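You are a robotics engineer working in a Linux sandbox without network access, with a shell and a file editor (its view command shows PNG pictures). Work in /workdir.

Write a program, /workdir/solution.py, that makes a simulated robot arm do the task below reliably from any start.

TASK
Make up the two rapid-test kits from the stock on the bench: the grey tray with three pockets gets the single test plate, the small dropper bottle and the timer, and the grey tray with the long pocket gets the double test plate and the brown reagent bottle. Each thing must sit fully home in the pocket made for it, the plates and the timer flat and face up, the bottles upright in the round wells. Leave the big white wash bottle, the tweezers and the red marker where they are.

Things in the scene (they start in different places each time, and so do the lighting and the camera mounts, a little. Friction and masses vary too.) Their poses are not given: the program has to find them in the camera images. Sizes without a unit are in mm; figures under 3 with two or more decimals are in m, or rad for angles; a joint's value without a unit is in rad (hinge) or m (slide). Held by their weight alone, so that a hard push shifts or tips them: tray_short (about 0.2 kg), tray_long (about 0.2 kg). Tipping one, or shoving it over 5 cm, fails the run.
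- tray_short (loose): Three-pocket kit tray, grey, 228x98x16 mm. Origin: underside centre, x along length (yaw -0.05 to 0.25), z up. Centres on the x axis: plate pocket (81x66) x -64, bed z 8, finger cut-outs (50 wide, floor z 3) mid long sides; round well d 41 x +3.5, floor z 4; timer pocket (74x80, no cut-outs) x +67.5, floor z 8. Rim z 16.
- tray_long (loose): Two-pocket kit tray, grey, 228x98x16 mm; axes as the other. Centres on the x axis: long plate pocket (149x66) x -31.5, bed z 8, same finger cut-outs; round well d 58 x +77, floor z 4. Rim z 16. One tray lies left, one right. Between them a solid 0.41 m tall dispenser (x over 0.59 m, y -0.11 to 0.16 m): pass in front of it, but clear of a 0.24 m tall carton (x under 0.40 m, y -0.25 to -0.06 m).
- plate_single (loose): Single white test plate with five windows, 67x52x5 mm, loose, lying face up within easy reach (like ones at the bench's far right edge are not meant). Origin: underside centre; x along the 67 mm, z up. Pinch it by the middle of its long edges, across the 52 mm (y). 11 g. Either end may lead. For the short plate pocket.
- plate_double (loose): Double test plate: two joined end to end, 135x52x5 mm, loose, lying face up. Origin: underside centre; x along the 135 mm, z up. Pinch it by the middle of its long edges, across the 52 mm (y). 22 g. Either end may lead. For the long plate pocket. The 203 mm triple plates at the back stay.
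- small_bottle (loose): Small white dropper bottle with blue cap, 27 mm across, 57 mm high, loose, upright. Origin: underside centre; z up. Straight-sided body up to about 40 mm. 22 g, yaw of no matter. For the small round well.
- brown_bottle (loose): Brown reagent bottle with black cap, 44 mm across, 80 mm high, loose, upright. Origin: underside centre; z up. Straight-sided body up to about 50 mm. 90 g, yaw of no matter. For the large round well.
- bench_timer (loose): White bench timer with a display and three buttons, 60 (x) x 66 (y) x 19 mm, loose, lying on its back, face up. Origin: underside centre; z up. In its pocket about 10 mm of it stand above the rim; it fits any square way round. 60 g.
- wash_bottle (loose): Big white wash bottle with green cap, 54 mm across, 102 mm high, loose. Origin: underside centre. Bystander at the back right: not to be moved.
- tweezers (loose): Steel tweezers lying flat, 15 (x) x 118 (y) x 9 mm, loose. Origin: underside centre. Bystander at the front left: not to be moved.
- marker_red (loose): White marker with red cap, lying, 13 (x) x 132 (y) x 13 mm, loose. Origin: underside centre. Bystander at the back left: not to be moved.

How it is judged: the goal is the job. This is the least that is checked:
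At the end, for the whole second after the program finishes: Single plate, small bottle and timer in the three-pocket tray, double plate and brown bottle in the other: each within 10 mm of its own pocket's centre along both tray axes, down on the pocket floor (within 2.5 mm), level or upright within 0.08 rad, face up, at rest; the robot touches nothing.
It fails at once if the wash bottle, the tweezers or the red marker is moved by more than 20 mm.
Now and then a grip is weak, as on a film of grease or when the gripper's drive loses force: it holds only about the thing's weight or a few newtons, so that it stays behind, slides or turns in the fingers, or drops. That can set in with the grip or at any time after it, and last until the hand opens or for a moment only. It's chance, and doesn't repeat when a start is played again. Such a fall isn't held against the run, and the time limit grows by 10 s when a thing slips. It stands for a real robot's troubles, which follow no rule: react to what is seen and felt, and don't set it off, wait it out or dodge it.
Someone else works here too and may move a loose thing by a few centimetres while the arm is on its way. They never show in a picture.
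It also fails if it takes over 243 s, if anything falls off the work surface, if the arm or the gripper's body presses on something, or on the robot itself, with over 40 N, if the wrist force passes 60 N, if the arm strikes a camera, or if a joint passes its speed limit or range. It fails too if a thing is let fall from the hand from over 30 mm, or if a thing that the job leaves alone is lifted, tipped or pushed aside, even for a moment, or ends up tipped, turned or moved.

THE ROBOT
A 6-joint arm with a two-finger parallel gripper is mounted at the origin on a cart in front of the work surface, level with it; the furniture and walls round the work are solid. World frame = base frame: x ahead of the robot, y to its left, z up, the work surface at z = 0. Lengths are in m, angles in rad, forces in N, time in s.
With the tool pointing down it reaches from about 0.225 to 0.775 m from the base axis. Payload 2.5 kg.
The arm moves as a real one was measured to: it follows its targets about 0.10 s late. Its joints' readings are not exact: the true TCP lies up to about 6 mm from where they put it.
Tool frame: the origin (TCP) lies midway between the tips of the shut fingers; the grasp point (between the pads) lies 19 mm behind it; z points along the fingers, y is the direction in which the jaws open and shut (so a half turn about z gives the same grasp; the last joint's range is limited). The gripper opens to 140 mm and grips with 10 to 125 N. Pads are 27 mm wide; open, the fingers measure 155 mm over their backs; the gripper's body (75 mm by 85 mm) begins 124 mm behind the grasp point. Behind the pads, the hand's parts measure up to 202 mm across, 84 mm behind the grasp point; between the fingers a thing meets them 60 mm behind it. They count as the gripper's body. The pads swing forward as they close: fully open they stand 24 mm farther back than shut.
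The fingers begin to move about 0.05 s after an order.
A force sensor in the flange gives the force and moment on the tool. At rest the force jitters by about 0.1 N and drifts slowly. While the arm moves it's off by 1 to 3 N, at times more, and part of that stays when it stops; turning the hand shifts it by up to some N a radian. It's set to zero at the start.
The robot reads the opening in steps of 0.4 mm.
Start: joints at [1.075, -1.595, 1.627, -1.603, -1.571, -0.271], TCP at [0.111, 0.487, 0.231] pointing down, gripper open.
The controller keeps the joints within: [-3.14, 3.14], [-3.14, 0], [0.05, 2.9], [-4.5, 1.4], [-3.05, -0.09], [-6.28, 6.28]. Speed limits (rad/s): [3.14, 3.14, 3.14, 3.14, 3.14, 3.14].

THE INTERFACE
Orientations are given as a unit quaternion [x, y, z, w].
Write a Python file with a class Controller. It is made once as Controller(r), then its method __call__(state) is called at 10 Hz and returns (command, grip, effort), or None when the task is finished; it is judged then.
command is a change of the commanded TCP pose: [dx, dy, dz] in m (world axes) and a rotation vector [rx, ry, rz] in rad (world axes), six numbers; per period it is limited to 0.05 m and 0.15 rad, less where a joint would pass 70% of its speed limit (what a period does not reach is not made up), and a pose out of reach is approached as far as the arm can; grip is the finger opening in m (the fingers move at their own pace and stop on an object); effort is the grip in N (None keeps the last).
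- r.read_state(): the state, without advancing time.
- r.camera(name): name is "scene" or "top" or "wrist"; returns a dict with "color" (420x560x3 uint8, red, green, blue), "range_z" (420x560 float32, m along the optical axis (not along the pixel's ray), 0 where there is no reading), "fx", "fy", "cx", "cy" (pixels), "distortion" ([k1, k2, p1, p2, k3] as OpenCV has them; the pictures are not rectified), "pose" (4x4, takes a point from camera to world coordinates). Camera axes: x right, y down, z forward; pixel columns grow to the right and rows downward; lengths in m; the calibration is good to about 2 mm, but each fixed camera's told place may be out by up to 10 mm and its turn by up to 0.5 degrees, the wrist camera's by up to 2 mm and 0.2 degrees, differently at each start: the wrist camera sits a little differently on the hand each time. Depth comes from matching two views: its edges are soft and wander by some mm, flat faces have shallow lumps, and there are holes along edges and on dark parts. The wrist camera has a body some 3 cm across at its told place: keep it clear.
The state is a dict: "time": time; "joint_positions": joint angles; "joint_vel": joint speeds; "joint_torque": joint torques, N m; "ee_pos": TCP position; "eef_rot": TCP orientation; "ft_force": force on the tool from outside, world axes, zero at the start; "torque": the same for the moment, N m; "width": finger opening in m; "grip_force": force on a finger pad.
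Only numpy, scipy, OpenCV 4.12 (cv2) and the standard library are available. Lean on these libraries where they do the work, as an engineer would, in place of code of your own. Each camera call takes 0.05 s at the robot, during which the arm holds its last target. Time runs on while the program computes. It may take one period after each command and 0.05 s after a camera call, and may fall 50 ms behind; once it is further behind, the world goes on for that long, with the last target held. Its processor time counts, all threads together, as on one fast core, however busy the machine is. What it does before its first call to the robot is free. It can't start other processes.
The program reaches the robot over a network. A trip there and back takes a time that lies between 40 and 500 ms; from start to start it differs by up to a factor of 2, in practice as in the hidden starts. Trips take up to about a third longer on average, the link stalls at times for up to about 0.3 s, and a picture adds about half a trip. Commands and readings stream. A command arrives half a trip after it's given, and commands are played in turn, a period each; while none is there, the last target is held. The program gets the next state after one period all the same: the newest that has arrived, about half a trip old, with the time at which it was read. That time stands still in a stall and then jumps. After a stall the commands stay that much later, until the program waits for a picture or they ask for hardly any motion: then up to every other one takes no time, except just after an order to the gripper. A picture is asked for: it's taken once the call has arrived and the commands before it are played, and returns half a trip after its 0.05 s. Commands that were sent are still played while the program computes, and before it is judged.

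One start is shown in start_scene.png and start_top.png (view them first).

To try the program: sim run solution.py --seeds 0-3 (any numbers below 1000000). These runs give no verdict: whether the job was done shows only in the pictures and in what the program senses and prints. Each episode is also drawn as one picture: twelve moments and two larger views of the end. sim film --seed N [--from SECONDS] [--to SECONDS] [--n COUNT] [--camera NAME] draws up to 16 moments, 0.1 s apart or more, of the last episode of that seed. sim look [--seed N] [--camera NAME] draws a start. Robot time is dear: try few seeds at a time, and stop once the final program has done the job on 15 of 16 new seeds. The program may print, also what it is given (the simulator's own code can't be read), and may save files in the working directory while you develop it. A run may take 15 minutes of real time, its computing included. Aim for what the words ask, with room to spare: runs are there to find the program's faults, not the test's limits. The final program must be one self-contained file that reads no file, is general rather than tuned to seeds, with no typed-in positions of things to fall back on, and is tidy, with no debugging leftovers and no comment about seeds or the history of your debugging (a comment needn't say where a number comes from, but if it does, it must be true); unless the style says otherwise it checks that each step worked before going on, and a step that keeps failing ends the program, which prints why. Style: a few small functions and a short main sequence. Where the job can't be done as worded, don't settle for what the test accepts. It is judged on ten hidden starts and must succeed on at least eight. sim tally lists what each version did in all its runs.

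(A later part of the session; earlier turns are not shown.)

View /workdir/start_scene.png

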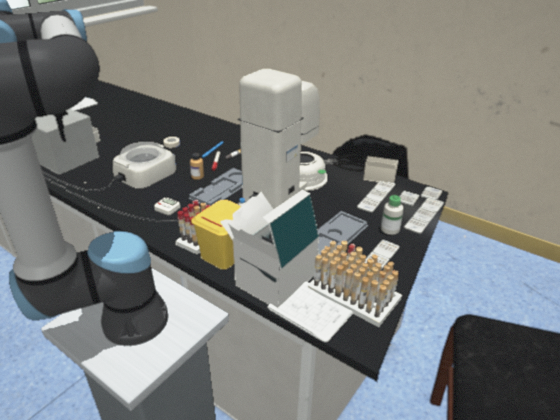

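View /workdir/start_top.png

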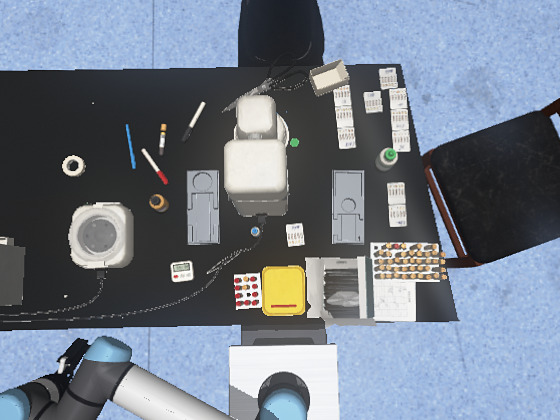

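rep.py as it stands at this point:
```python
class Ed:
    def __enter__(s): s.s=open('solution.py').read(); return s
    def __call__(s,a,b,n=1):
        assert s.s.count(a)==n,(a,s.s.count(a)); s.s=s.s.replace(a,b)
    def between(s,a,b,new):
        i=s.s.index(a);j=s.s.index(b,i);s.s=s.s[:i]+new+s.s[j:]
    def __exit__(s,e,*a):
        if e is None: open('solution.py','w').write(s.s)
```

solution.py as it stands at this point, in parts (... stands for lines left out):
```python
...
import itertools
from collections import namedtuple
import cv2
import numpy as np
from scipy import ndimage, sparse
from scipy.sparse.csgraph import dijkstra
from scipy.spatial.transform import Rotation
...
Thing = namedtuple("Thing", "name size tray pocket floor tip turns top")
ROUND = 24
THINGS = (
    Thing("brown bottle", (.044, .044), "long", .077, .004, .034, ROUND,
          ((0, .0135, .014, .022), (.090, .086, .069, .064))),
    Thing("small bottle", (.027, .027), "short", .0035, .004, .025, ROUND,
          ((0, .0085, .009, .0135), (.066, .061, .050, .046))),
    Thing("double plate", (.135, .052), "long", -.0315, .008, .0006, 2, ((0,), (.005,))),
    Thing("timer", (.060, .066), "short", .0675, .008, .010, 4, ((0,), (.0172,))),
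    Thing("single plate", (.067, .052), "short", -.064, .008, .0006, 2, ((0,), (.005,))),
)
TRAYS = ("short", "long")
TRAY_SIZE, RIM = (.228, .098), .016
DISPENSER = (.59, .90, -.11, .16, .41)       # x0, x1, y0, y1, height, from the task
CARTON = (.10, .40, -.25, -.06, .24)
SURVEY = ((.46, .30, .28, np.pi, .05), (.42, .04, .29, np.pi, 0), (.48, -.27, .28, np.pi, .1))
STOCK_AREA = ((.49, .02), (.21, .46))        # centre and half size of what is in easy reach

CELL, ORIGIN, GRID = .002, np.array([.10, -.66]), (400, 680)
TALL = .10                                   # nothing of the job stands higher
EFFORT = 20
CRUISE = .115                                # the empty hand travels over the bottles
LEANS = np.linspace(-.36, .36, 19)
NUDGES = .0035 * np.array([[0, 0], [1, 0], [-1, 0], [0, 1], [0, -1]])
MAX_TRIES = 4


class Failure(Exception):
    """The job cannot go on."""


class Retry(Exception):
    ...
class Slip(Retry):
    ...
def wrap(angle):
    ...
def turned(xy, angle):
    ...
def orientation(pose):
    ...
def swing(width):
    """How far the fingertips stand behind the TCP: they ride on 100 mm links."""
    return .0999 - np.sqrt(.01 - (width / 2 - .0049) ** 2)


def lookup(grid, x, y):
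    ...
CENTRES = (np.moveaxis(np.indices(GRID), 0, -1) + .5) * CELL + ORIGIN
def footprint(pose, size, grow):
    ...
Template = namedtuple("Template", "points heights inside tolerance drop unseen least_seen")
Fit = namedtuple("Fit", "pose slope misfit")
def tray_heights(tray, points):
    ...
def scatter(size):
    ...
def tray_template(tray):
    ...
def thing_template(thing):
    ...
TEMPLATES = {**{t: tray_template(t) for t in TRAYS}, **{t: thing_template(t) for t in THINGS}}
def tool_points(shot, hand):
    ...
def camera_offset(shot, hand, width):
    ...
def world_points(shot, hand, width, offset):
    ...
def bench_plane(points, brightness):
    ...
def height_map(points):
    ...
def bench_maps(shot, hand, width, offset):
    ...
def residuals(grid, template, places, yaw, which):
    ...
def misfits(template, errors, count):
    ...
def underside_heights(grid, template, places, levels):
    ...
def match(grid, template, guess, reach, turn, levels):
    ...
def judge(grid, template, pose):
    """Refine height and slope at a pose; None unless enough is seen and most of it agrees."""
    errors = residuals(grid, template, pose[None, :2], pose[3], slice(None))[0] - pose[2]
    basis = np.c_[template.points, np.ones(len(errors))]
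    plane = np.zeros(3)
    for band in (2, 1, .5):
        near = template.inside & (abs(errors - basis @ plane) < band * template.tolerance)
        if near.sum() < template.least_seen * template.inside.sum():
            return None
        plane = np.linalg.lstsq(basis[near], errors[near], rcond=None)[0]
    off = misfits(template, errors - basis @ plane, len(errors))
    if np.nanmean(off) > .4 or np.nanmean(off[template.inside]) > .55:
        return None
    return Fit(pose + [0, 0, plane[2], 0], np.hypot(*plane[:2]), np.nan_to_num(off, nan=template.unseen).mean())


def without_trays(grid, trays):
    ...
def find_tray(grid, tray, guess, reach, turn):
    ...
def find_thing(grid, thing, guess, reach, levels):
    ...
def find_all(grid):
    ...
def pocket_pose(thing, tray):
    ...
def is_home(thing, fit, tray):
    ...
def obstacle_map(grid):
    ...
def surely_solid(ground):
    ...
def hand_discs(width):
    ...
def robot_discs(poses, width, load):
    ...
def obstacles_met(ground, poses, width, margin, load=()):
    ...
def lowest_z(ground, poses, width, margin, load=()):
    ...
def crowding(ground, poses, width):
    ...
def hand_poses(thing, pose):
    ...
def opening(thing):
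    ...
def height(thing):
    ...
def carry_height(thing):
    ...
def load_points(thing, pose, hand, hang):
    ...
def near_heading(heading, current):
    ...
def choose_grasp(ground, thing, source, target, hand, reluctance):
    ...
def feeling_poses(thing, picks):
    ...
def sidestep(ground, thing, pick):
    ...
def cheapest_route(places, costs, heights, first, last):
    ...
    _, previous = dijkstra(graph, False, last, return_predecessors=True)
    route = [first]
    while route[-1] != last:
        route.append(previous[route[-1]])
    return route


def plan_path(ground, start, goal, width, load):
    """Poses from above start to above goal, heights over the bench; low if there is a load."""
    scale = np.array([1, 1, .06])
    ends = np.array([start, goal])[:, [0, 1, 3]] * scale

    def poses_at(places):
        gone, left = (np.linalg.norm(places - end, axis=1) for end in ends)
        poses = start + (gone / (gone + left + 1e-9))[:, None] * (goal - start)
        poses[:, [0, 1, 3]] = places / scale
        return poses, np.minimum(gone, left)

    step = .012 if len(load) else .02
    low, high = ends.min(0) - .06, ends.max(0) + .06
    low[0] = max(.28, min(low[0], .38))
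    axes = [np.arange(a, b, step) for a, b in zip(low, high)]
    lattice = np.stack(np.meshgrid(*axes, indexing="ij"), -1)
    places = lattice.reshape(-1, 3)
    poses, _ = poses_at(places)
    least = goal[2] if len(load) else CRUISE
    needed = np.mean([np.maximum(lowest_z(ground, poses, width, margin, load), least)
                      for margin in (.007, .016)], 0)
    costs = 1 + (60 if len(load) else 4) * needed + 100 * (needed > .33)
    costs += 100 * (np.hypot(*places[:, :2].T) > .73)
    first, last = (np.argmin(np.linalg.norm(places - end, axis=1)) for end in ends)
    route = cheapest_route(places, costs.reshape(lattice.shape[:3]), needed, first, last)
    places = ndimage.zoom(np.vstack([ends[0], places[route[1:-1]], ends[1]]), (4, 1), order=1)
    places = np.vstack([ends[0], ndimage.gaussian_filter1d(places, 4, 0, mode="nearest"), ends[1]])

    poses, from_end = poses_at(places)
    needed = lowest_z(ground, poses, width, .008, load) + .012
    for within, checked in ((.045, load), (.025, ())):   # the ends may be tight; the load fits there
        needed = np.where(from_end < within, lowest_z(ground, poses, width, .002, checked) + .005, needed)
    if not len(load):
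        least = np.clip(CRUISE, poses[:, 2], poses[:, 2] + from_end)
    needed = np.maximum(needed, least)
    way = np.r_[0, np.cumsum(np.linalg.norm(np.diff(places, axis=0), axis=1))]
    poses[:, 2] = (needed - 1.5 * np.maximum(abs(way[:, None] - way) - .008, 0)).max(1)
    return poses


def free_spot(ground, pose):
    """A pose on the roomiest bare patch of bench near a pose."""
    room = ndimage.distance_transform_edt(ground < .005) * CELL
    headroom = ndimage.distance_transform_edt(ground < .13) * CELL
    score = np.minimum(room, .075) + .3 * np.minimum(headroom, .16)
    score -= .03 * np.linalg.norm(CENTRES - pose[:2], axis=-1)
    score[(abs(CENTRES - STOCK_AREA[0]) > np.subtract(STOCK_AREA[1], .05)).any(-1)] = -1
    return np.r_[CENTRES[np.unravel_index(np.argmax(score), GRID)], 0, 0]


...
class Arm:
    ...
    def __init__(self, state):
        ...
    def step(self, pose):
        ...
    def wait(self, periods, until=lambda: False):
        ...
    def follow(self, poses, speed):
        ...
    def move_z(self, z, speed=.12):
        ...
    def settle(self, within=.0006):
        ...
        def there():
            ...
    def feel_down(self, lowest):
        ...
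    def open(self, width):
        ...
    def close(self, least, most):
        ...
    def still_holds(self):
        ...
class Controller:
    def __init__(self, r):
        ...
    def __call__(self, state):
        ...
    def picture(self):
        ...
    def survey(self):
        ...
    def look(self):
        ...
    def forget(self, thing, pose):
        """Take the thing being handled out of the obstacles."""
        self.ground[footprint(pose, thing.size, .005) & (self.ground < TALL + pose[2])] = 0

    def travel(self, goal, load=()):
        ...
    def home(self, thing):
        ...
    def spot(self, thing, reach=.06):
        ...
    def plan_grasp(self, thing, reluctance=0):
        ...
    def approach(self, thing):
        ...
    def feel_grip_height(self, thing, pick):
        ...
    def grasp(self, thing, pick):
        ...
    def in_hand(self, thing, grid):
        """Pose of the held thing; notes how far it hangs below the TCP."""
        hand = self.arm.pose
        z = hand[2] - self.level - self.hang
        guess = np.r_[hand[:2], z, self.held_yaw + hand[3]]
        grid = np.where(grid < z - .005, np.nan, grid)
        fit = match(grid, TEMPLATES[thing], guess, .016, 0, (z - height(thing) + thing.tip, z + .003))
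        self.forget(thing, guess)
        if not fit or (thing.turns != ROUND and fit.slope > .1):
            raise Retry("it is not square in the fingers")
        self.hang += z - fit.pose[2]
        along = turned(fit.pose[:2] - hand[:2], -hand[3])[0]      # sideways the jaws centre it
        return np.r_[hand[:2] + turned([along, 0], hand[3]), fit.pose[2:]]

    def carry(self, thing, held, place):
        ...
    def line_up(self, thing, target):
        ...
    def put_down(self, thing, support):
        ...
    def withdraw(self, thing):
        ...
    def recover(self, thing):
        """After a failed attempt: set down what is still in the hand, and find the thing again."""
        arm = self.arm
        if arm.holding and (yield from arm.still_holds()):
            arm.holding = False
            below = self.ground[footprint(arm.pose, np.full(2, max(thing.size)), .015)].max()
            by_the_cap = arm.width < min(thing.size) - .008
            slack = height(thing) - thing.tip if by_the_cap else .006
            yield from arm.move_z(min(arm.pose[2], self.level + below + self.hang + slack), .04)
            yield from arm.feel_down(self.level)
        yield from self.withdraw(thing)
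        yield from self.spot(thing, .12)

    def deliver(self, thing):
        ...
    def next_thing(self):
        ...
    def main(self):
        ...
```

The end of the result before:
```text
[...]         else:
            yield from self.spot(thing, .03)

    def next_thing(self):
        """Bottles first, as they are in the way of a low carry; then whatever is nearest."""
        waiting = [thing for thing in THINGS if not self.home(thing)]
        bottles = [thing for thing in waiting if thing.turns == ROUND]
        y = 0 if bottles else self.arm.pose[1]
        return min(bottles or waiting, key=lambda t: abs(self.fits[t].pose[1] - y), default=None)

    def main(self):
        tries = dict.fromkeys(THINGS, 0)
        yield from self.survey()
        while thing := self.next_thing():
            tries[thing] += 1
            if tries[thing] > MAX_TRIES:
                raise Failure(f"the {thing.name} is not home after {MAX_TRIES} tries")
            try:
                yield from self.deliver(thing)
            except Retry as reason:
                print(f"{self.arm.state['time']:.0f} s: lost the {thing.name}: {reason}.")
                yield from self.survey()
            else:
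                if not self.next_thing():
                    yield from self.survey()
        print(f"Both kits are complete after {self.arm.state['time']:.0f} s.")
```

```bash
cd /workdir; python3 - <<'E'
from rep import Ed
with Ed() as r:
    r("        self.ground[footprint(pose, thing.size, .005) & (self.ground < TALL + pose[2])] = 0","        own = (self.ground > pose[2] - .005) & (self.ground < pose[2] + TALL)\n        self.ground[footprint(pose, thing.size, .005) & own] = 0")
    r("self.forget(thing, guess)","self.forget(thing, fit.pose if fit else guess)")
    r("arm.feel_down(self.level)","arm.feel_down(self.level + self.hang - .003)")
    r("MAX_TRIES = 4","MAX_TRIES = 5")
    r("How far the fingertips stand behind the TCP: they ride on 100 mm links.","How far the fingertips stand behind the TCP: they move on a 100 mm arc.")
    r("DISPENSER = (.59, .90, -.11, .16, .41)       # x0, x1, y0, y1, height, from the task\n","DISPENSER = (.59, .90, -.11, .16, .41)       # keep-out boxes: x0, x1, y0, y1, height\n")
    r("SURVEY = ((","# Hand poses from which the wrist camera sees the left, middle and right of the bench.\nSURVEY = ((")
    r("EFFORT = 20\n","EFFORT = 20                                  # a jammed thing slides before the wrist is overloaded\n" if False else "EFFORT = 20\n")
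    r("    return Fit(pose + [0, 0, plane[2], 0], np.hypot(*plane[:2]), np.nan_to_num(off, nan=template.unseen).mean())","    misfit = np.nan_to_num(off, nan=template.unseen).mean()\n    return Fit(pose + [0, 0, plane[2], 0], np.hypot(*plane[:2]), misfit)")
    r.between("def plan_path(","def free_spot(",'''def places_of(poses):
    """Points of the space that routes are sought in: x, y and the heading as a length."""
    return np.asarray(poses)[:, [0, 1, 3]] * (1, 1, .06)


def poses_at(places, start, goal):
    """Poses at such points, z and lean blended from start to goal; and the way to the nearer end."""
    gone, left = (np.linalg.norm(places - end, axis=1) for end in places_of([start, goal]))
    poses = start + (gone / (gone + left + 1e-9))[:, None] * (goal - start)
    poses[:, [0, 1, 3]] = places / (1, 1, .06)
    return poses, np.minimum(gone, left)


def plan_route(ground, start, goal, width, load):
    """A smooth route that needs little height, above all with a load."""
    ends = places_of([start, goal])
    step, least, height_cost = (.012, goal[2], 60) if len(load) else (.02, CRUISE, 4)
    low, high = ends.min(0) - .06, ends.max(0) + .06
    low[0] = np.clip(low[0], .28, .38)                   # takes in the way past the dispenser
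    lattice = np.stack(np.meshgrid(*[np.arange(a, b, step) for a, b in zip(low, high)], indexing="ij"), -1)
    places = lattice.reshape(-1, 3)
    poses, _ = poses_at(places, start, goal)
    needed = np.mean([np.maximum(lowest_z(ground, poses, width, margin, load), least)
                      for margin in (.007, .016)], 0)
    costs = 1 + height_cost * needed + 100 * (needed > .33) + 100 * (np.hypot(*places[:, :2].T) > .73)
    first, last = (np.argmin(np.linalg.norm(places - end, axis=1)) for end in ends)
    route = cheapest_route(places, costs.reshape(lattice.shape[:3]), needed, first, last)
    places = ndimage.zoom(np.vstack([ends[0], places[route[1:-1]], ends[1]]), (4, 1), order=1)
    return np.vstack([ends[0], ndimage.gaussian_filter1d(places, 4, 0, mode="nearest"), ends[1]])


def plan_path(ground, start, goal, width, load):
    """Poses from above start to above goal that clear everything; z counts from the bench."""
    places = plan_route(ground, start, goal, width, load)
    poses, from_end = poses_at(places, start, goal)
    needed = lowest_z(ground, poses, width, .008, load) + .012
    for within, checked in ((.045, load), (.025, ())):   # the ends may be tight; the load fits there
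        needed = np.where(from_end < within, lowest_z(ground, poses, width, .002, checked) + .005, needed)
    least = goal[2] if len(load) else np.clip(CRUISE, poses[:, 2], poses[:, 2] + from_end)
    way = np.r_[0, np.cumsum(np.linalg.norm(np.diff(places, axis=0), axis=1))]
    ramps = np.maximum(needed, least) - 1.5 * np.maximum(abs(way[:, None] - way) - .008, 0)
    poses[:, 2] = ramps.max(1)
    return poses


''')
E
sim run solution.py --seeds 100-107 | tee f1.txt | grep -v drawn
```

```text
seed 100: ran (111.83 s, 5.11 s of it while the program computed)
  peaks (forces smoothed over 0.04 s; joint_speed as a share of its limit): {'wrist_N': 27.59, 'joint_speed': 0.54}
  printed:
    Both kits are complete after 109 s.
seed 101: ran (128.47 s, 4.99 s of it while the program computed)
  peaks (forces smoothed over 0.04 s; joint_speed as a share of its limit): {'wrist_N': 16.18, 'joint_speed': 0.54}
  printed:
    Both kits are complete after 126 s.
seed 102: ran (158.12 s, 7.34 s of it while the program computed)
  peaks (forces smoothed over 0.04 s; joint_speed as a share of its limit): {'wrist_N': 26.53, 'joint_speed': 0.54}; upsets: ['plate_single was moved 26 mm at 9.4 s']
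  printed:
    102 s: trouble with the double plate: it slipped in the fingers.
    112 s: trouble with the double plate: the grip is weak.
    126 s: trouble with the double plate: it slipped in the fingers.
    Both kits are complete after 155 s.
seed 103: ran (126.5 s, 5.31 s of it while the program computed)
  peaks (forces smoothed over 0.04 s; joint_speed as a share of its limit): {'wrist_N': 25.3, 'joint_speed': 0.54}; upsets: ['plate_single was moved 18 mm at 9.0 s']
  printed:
    Both kits are complete after 123 s.
seed 104: ran (133.03 s, 5.7 s of it while the program computed)
  peaks (forces smoothed over 0.04 s; joint_speed as a share of its limit): {'wrist_N': 28.09, 'joint_speed': 0.54}
  printed:
    81 s: trouble with the single plate: it is not square in the fingers.
    Both kits are complete after 130 s.
seed 105: ran (156.3 s, 5.53 s of it while the program computed)
  peaks (forces smoothed over 0.04 s; joint_speed as a share of its limit): {'wrist_N': 21.4, 'joint_speed': 0.54}; upsets: ['plate_single was moved 29 mm at 10.3 s']
  printed:
    Both kits are complete after 153 s.
seed 106: ran (130.51 s, 5.16 s of it while the program computed)
  peaks (forces smoothed over 0.04 s; joint_speed as a share of its limit): {'wrist_N': 25.72, 'joint_speed': 0.54}
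  printed:
    Both kits are complete after 127 s.
seed 107: ran (125.11 s, 5.8 s of it while the program computed)
  peaks (forces smoothed over 0.04 s; joint_speed as a share of its limit): {'wrist_N': 29.82, 'joint_speed': 0.54}
  printed:
    33 s: trouble with the small bottle: the grip is weak.
    Both kits are complete after 122 s.
8 run
```

```bash
cd /workdir; sim film --seed 102 --from 100 --to 103 --n 8 --camera wrist; sim film --seed 102 --from 110 --to 113.5 --n 8 --camera wrist; sim film --seed 102 --from 124 --to 127 --n 8 --camera wrist; sim film --seed 104 --from 79.5 --to 82.3 --n 8 --camera wrist; python3 -c "
import cv2,numpy as np,glob,os
f=sorted(glob.glob('pics/part*'),key=os.path.getmtime)[-4:];cv2.imwrite('m.png',np.vstack([cv2.imread(x) for x in f]))"
cat > ends.py <<'E'
import cv2,numpy as np,sys,re
f=re.findall(r'picture: (\S+)',open(sys.argv[1]).read())
L=[]
for x in f:
    im=cv2.imread(x)[675:];L.append(np.hstack([cv2.resize(im[150:340,190:330],None,fx=2.2,fy=2.2,interpolation=cv2.INTER_CUBIC),cv2.resize(im[110:300,770:1050],None,fx=2.2,fy=2.2,interpolation=cv2.INTER_CUBIC)]))
cv2.imwrite('m2.png',np.vstack([np.hstack(L[i:i+2]) for i in range(0,len(L),2)]))
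E
python3 ends.py f1.txt; sim tally | tail -2
```

View /workdir/m.png

View /workdir/m2.png

```text
picture: /workdir/pics/part_4_102.png
picture: /workdir/pics/part_5_102.png
picture: /workdir/pics/part_6_102.png
picture: /workdir/pics/part_7_104.png
version 10, drop.py: 3 runs, on seeds 20-22; peak wrist force 40 N, highest fall 81 mm, largest shift of a thing to be left alone 16 mm
version 11, solution.py as it stands: 8 runs, on seeds 100-107; peak wrist force 30 N, highest fall 0 mm, largest shift of a thing to be left alone 0 mm
```

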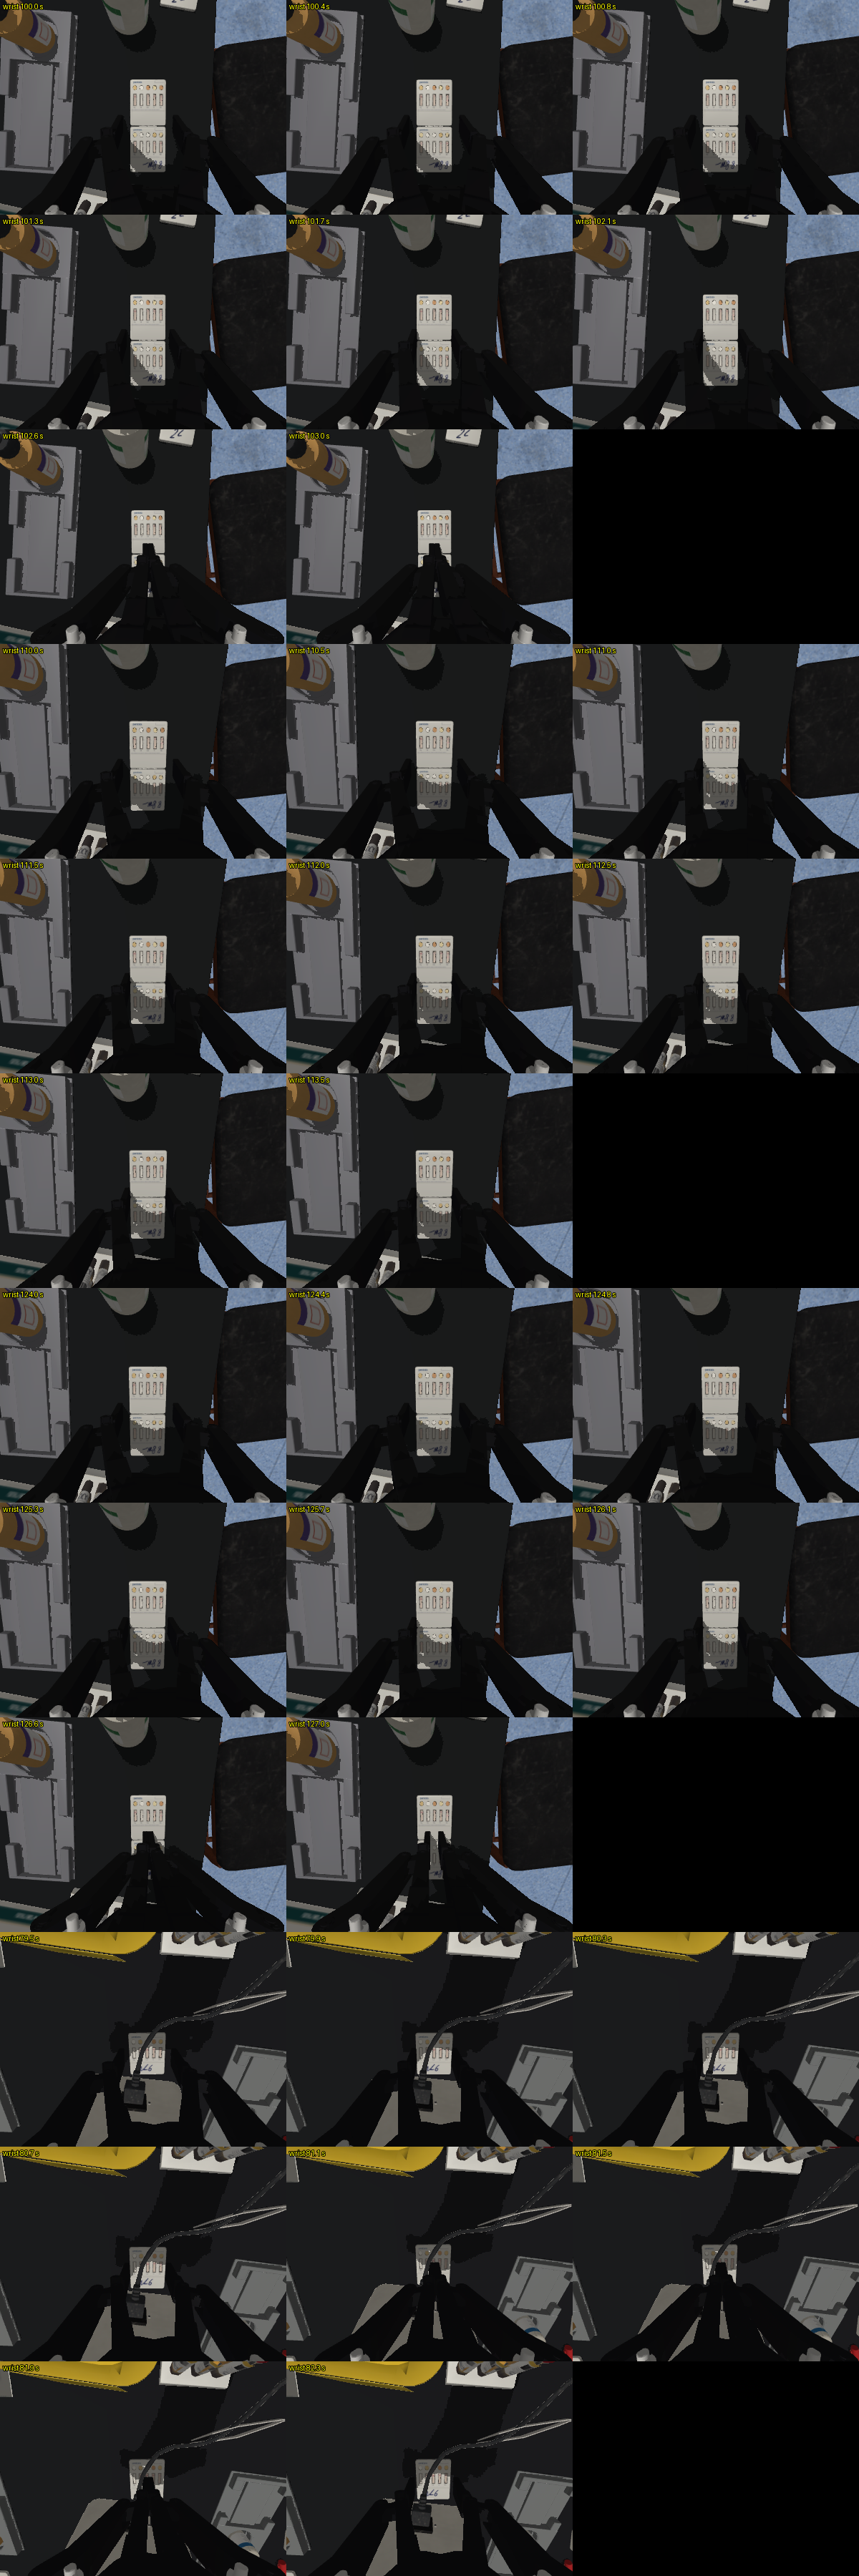

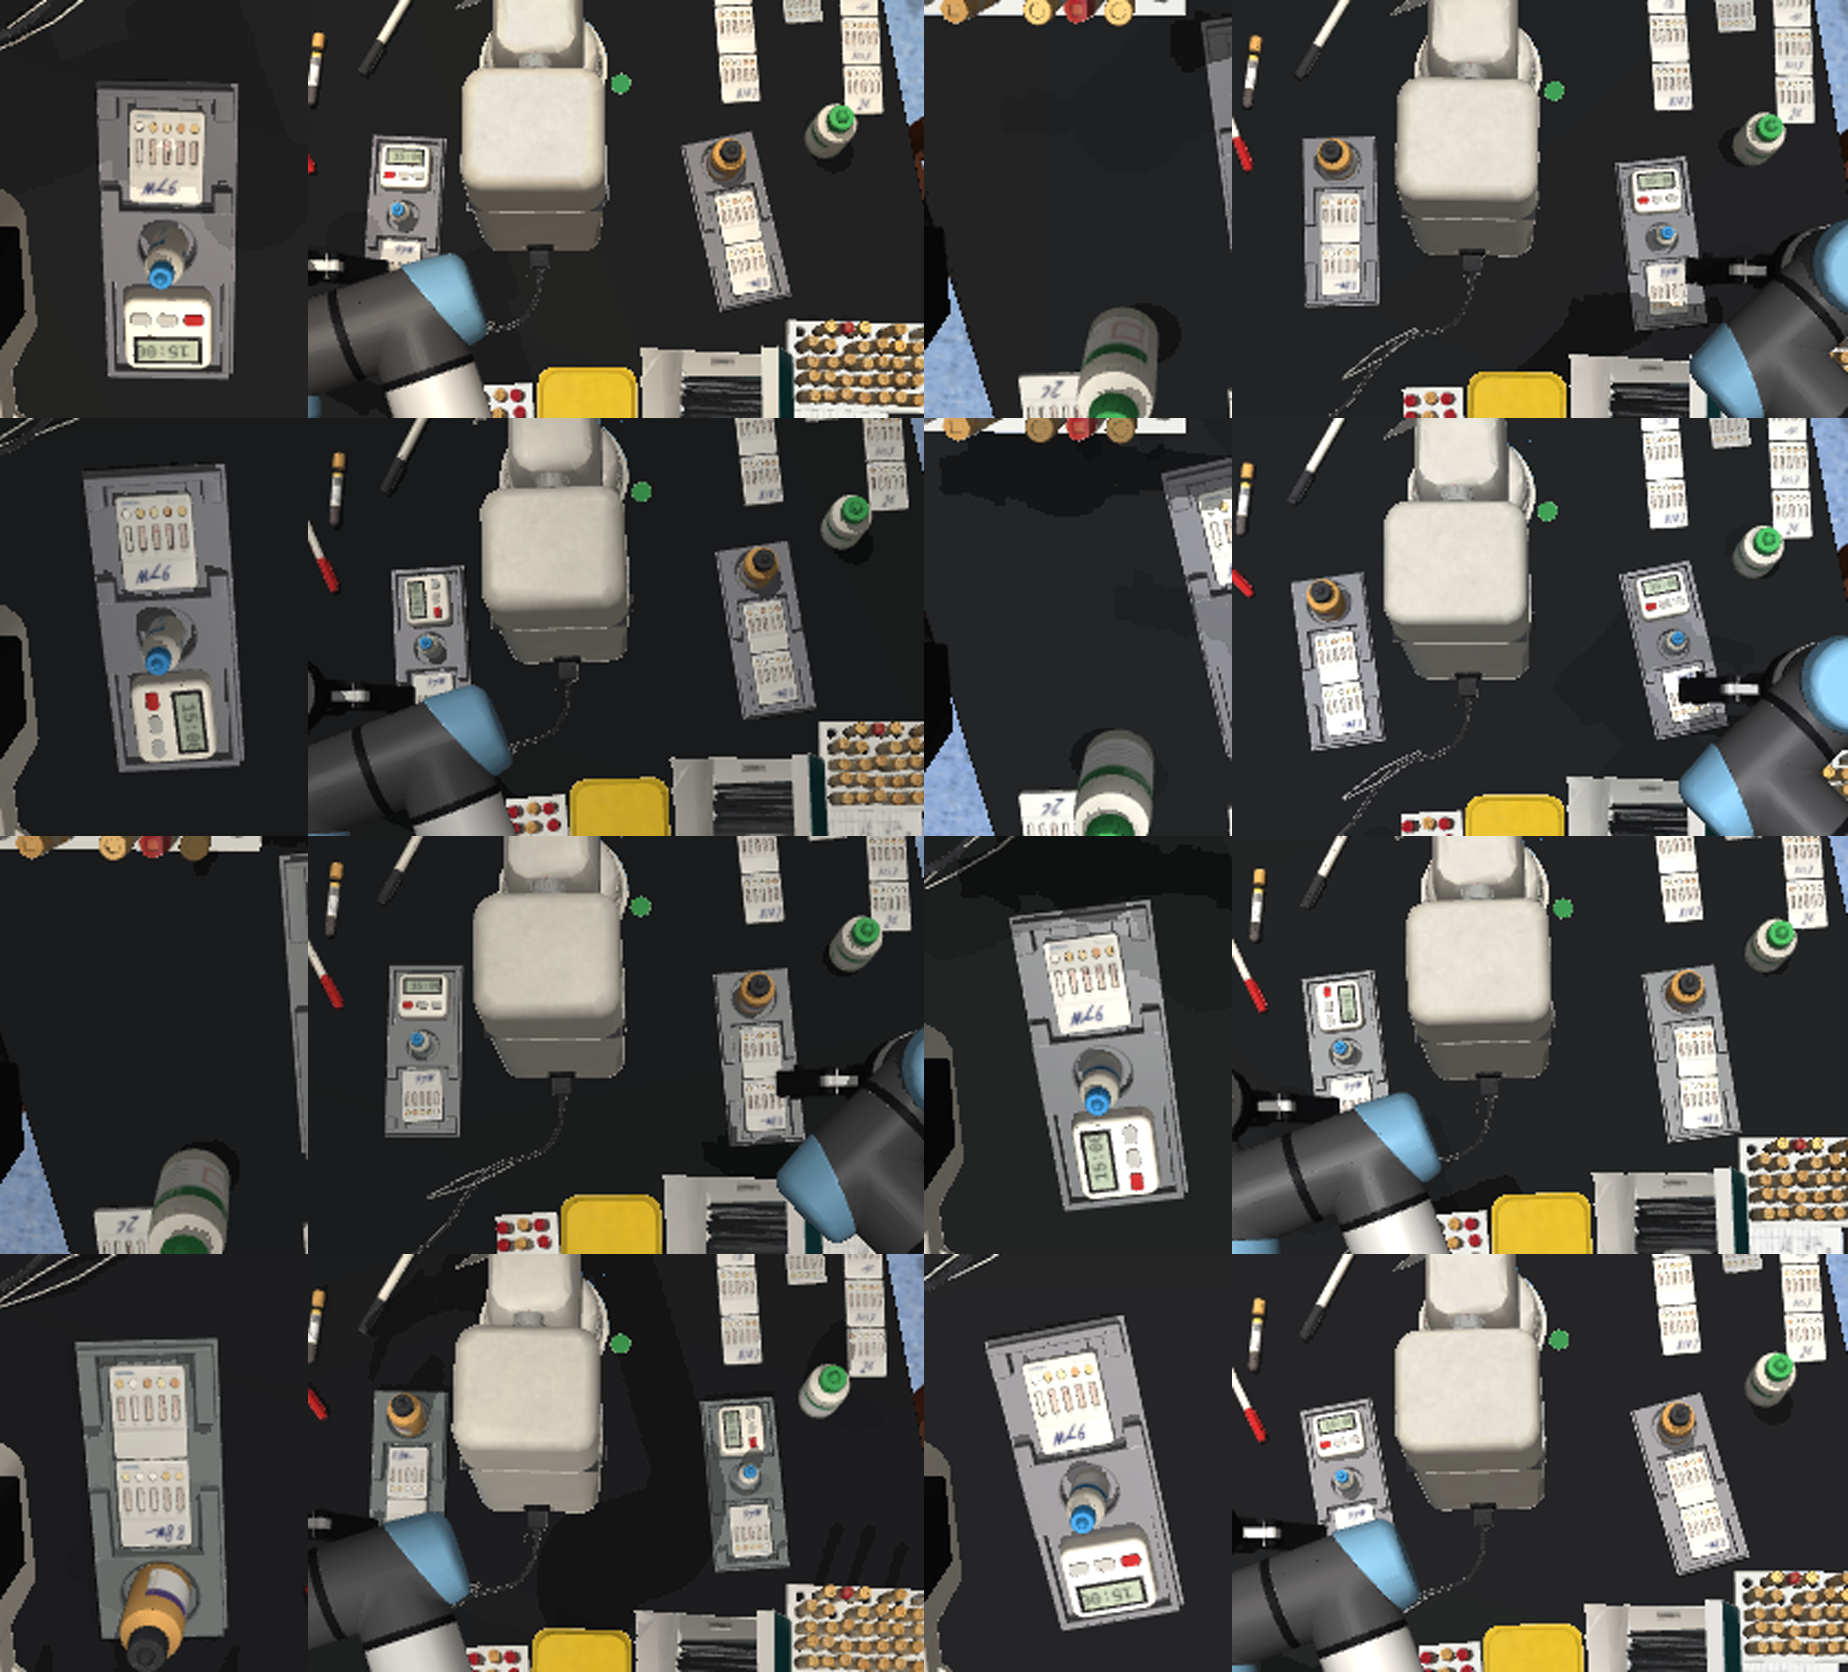

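```bash
cd /workdir && sim run solution.py --seeds 108-115 | tee f2.txt; python3 ends.py f2.txt; sim tally | tail -30
```

```text
seed 108: ran (148.13 s, 5.79 s of it while the program computed)
  peaks (forces smoothed over 0.04 s; joint_speed as a share of its limit): {'wrist_N': 34.43, 'joint_speed': 0.54}; upsets: ['plate_single was moved 27 mm at 9.4 s']
  printed:
    16 s: trouble with the brown bottle: the grip is weak.
    Both kits are complete after 145 s.
seed 109: stopped at 253.01 s: out of time (253.01 s, 7.53 s of it while the program computed)
  peaks (forces smoothed over 0.04 s; joint_speed as a share of its limit): {'wrist_N': 18.35, 'joint_speed': 0.54}
  printed:
    93 s: trouble with the double plate: it does not go into its pocket.
    133 s: trouble with the double plate: it does not go into its pocket.
    141 s: lost the double plate: it is not where it was.
    209 s: trouble with the double plate: it does not go into its pocket.
    251 s: trouble with the double plate: it does not go into its pocket.
seed 110: ran (132.34 s, 5.25 s of it while the program computed)
  peaks (forces smoothed over 0.04 s; joint_speed as a share of its limit): {'wrist_N': 24.94, 'joint_speed': 0.54}
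  printed:
    Both kits are complete after 129 s.
seed 111: ran (134.67 s, 6.08 s of it while the program computed)
  peaks (forces smoothed over 0.04 s; joint_speed as a share of its limit): {'wrist_N': 18.68, 'joint_speed': 0.54}
  printed:
    15 s: trouble with the brown bottle: the grip is weak.
    Both kits are complete after 131 s.
seed 112: ran (116.86 s, 5.4 s of it while the program computed)
  peaks (forces smoothed over 0.04 s; joint_speed as a share of its limit): {'wrist_N': 29.59, 'joint_speed': 0.54}
  printed:
    Both kits are complete after 114 s.
seed 113: ran (134.59 s, 5.14 s of it while the program computed)
  peaks (forces smoothed over 0.04 s; joint_speed as a share of its limit): {'wrist_N': 26.51, 'joint_speed': 0.54}
  printed:
    Both kits are complete after 131 s.
seed 114: ran (128.81 s, 4.94 s of it while the program computed)
  peaks (forces smoothed over 0.04 s; joint_speed as a share of its limit): {'wrist_N': 16.94, 'joint_speed': 0.54}
  printed:
    Both kits are complete after 126 s.
seed 115: ran (148.85 s, 5.56 s of it while the program computed)
  peaks (forces smoothed over 0.04 s; joint_speed as a share of its limit): {'wrist_N': 19.86, 'joint_speed': 0.54}
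  printed:
    115 s: trouble with the single plate: it is not square in the fingers.
    Both kits are complete after 146 s.
seed 108 drawn, picture: /workdir/pics/film_46_108.png
seed 109 drawn, picture: /workdir/pics/film_46_109.png
seed 110 drawn, picture: /workdir/pics/film_46_110.png
seed 111 drawn, picture: /workdir/pics/film_46_111.png
seed 112 drawn, picture: /workdir/pics/film_46_112.png
seed 113 drawn, picture: /workdir/pics/film_46_113.png
seed 114 drawn, picture: /workdir/pics/film_46_114.png
seed 115 drawn, picture: /workdir/pics/film_46_115.png
8 run
version 1, probe0.py: 1 runs, on seeds 1; peak wrist force 0 N, highest fall 0 mm, largest shift of a thing to be left alone 0 mm
version 2, probe1.py: 1 runs, on seeds 1; peak wrist force 33 N, highest fall 0 mm, largest shift of a thing to be left alone 0 mm
version 3, probe2.py: 1 runs, on seeds 2; peak wrist force 2 N, highest fall 0 mm, largest shift of a thing to be left alone 0 mm
version 4, dev.py: 2 runs, on seeds 1-2; peak wrist force 22 N, highest fall 0 mm, largest shift of a thing to be left alone 0 mm
version 5, dev.py: 4 runs, on seeds 2-5; peak wrist force 21 N, highest fall 0 mm, largest shift of a thing to be left alone 0 mm
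version 6, dev.py: 8 runs, on seeds 6-13; peak wrist force 32 N, highest fall 0 mm, largest shift of a thing to be left alone 0 mm
version 7, dev.py: 4 runs, on seeds 6,8,12-13; peak wrist force 26 N, highest fall 0 mm, largest shift of a thing to be left alone 0 mm
version 8, drop.py: 3 runs, on seeds 20-22; peak wrist force 4 N, highest fall 27 mm, largest shift of a thing to be left alone 0 mm
version 9, drop.py: 3 runs, on seeds 20-22; peak wrist force 4 N, highest fall 39 mm, largest shift of a thing to be left alone 0 mm
version 10, drop.py: 3 runs, on seeds 20-22; peak wrist force 40 N, highest fall 81 mm, largest shift of a thing to be left alone 16 mm
version 11, solution.py as it stands: 16 runs, on seeds 100-115; peak wrist force 34 N, highest fall 0 mm, largest shift of a thing to be left alone 0 mm
```

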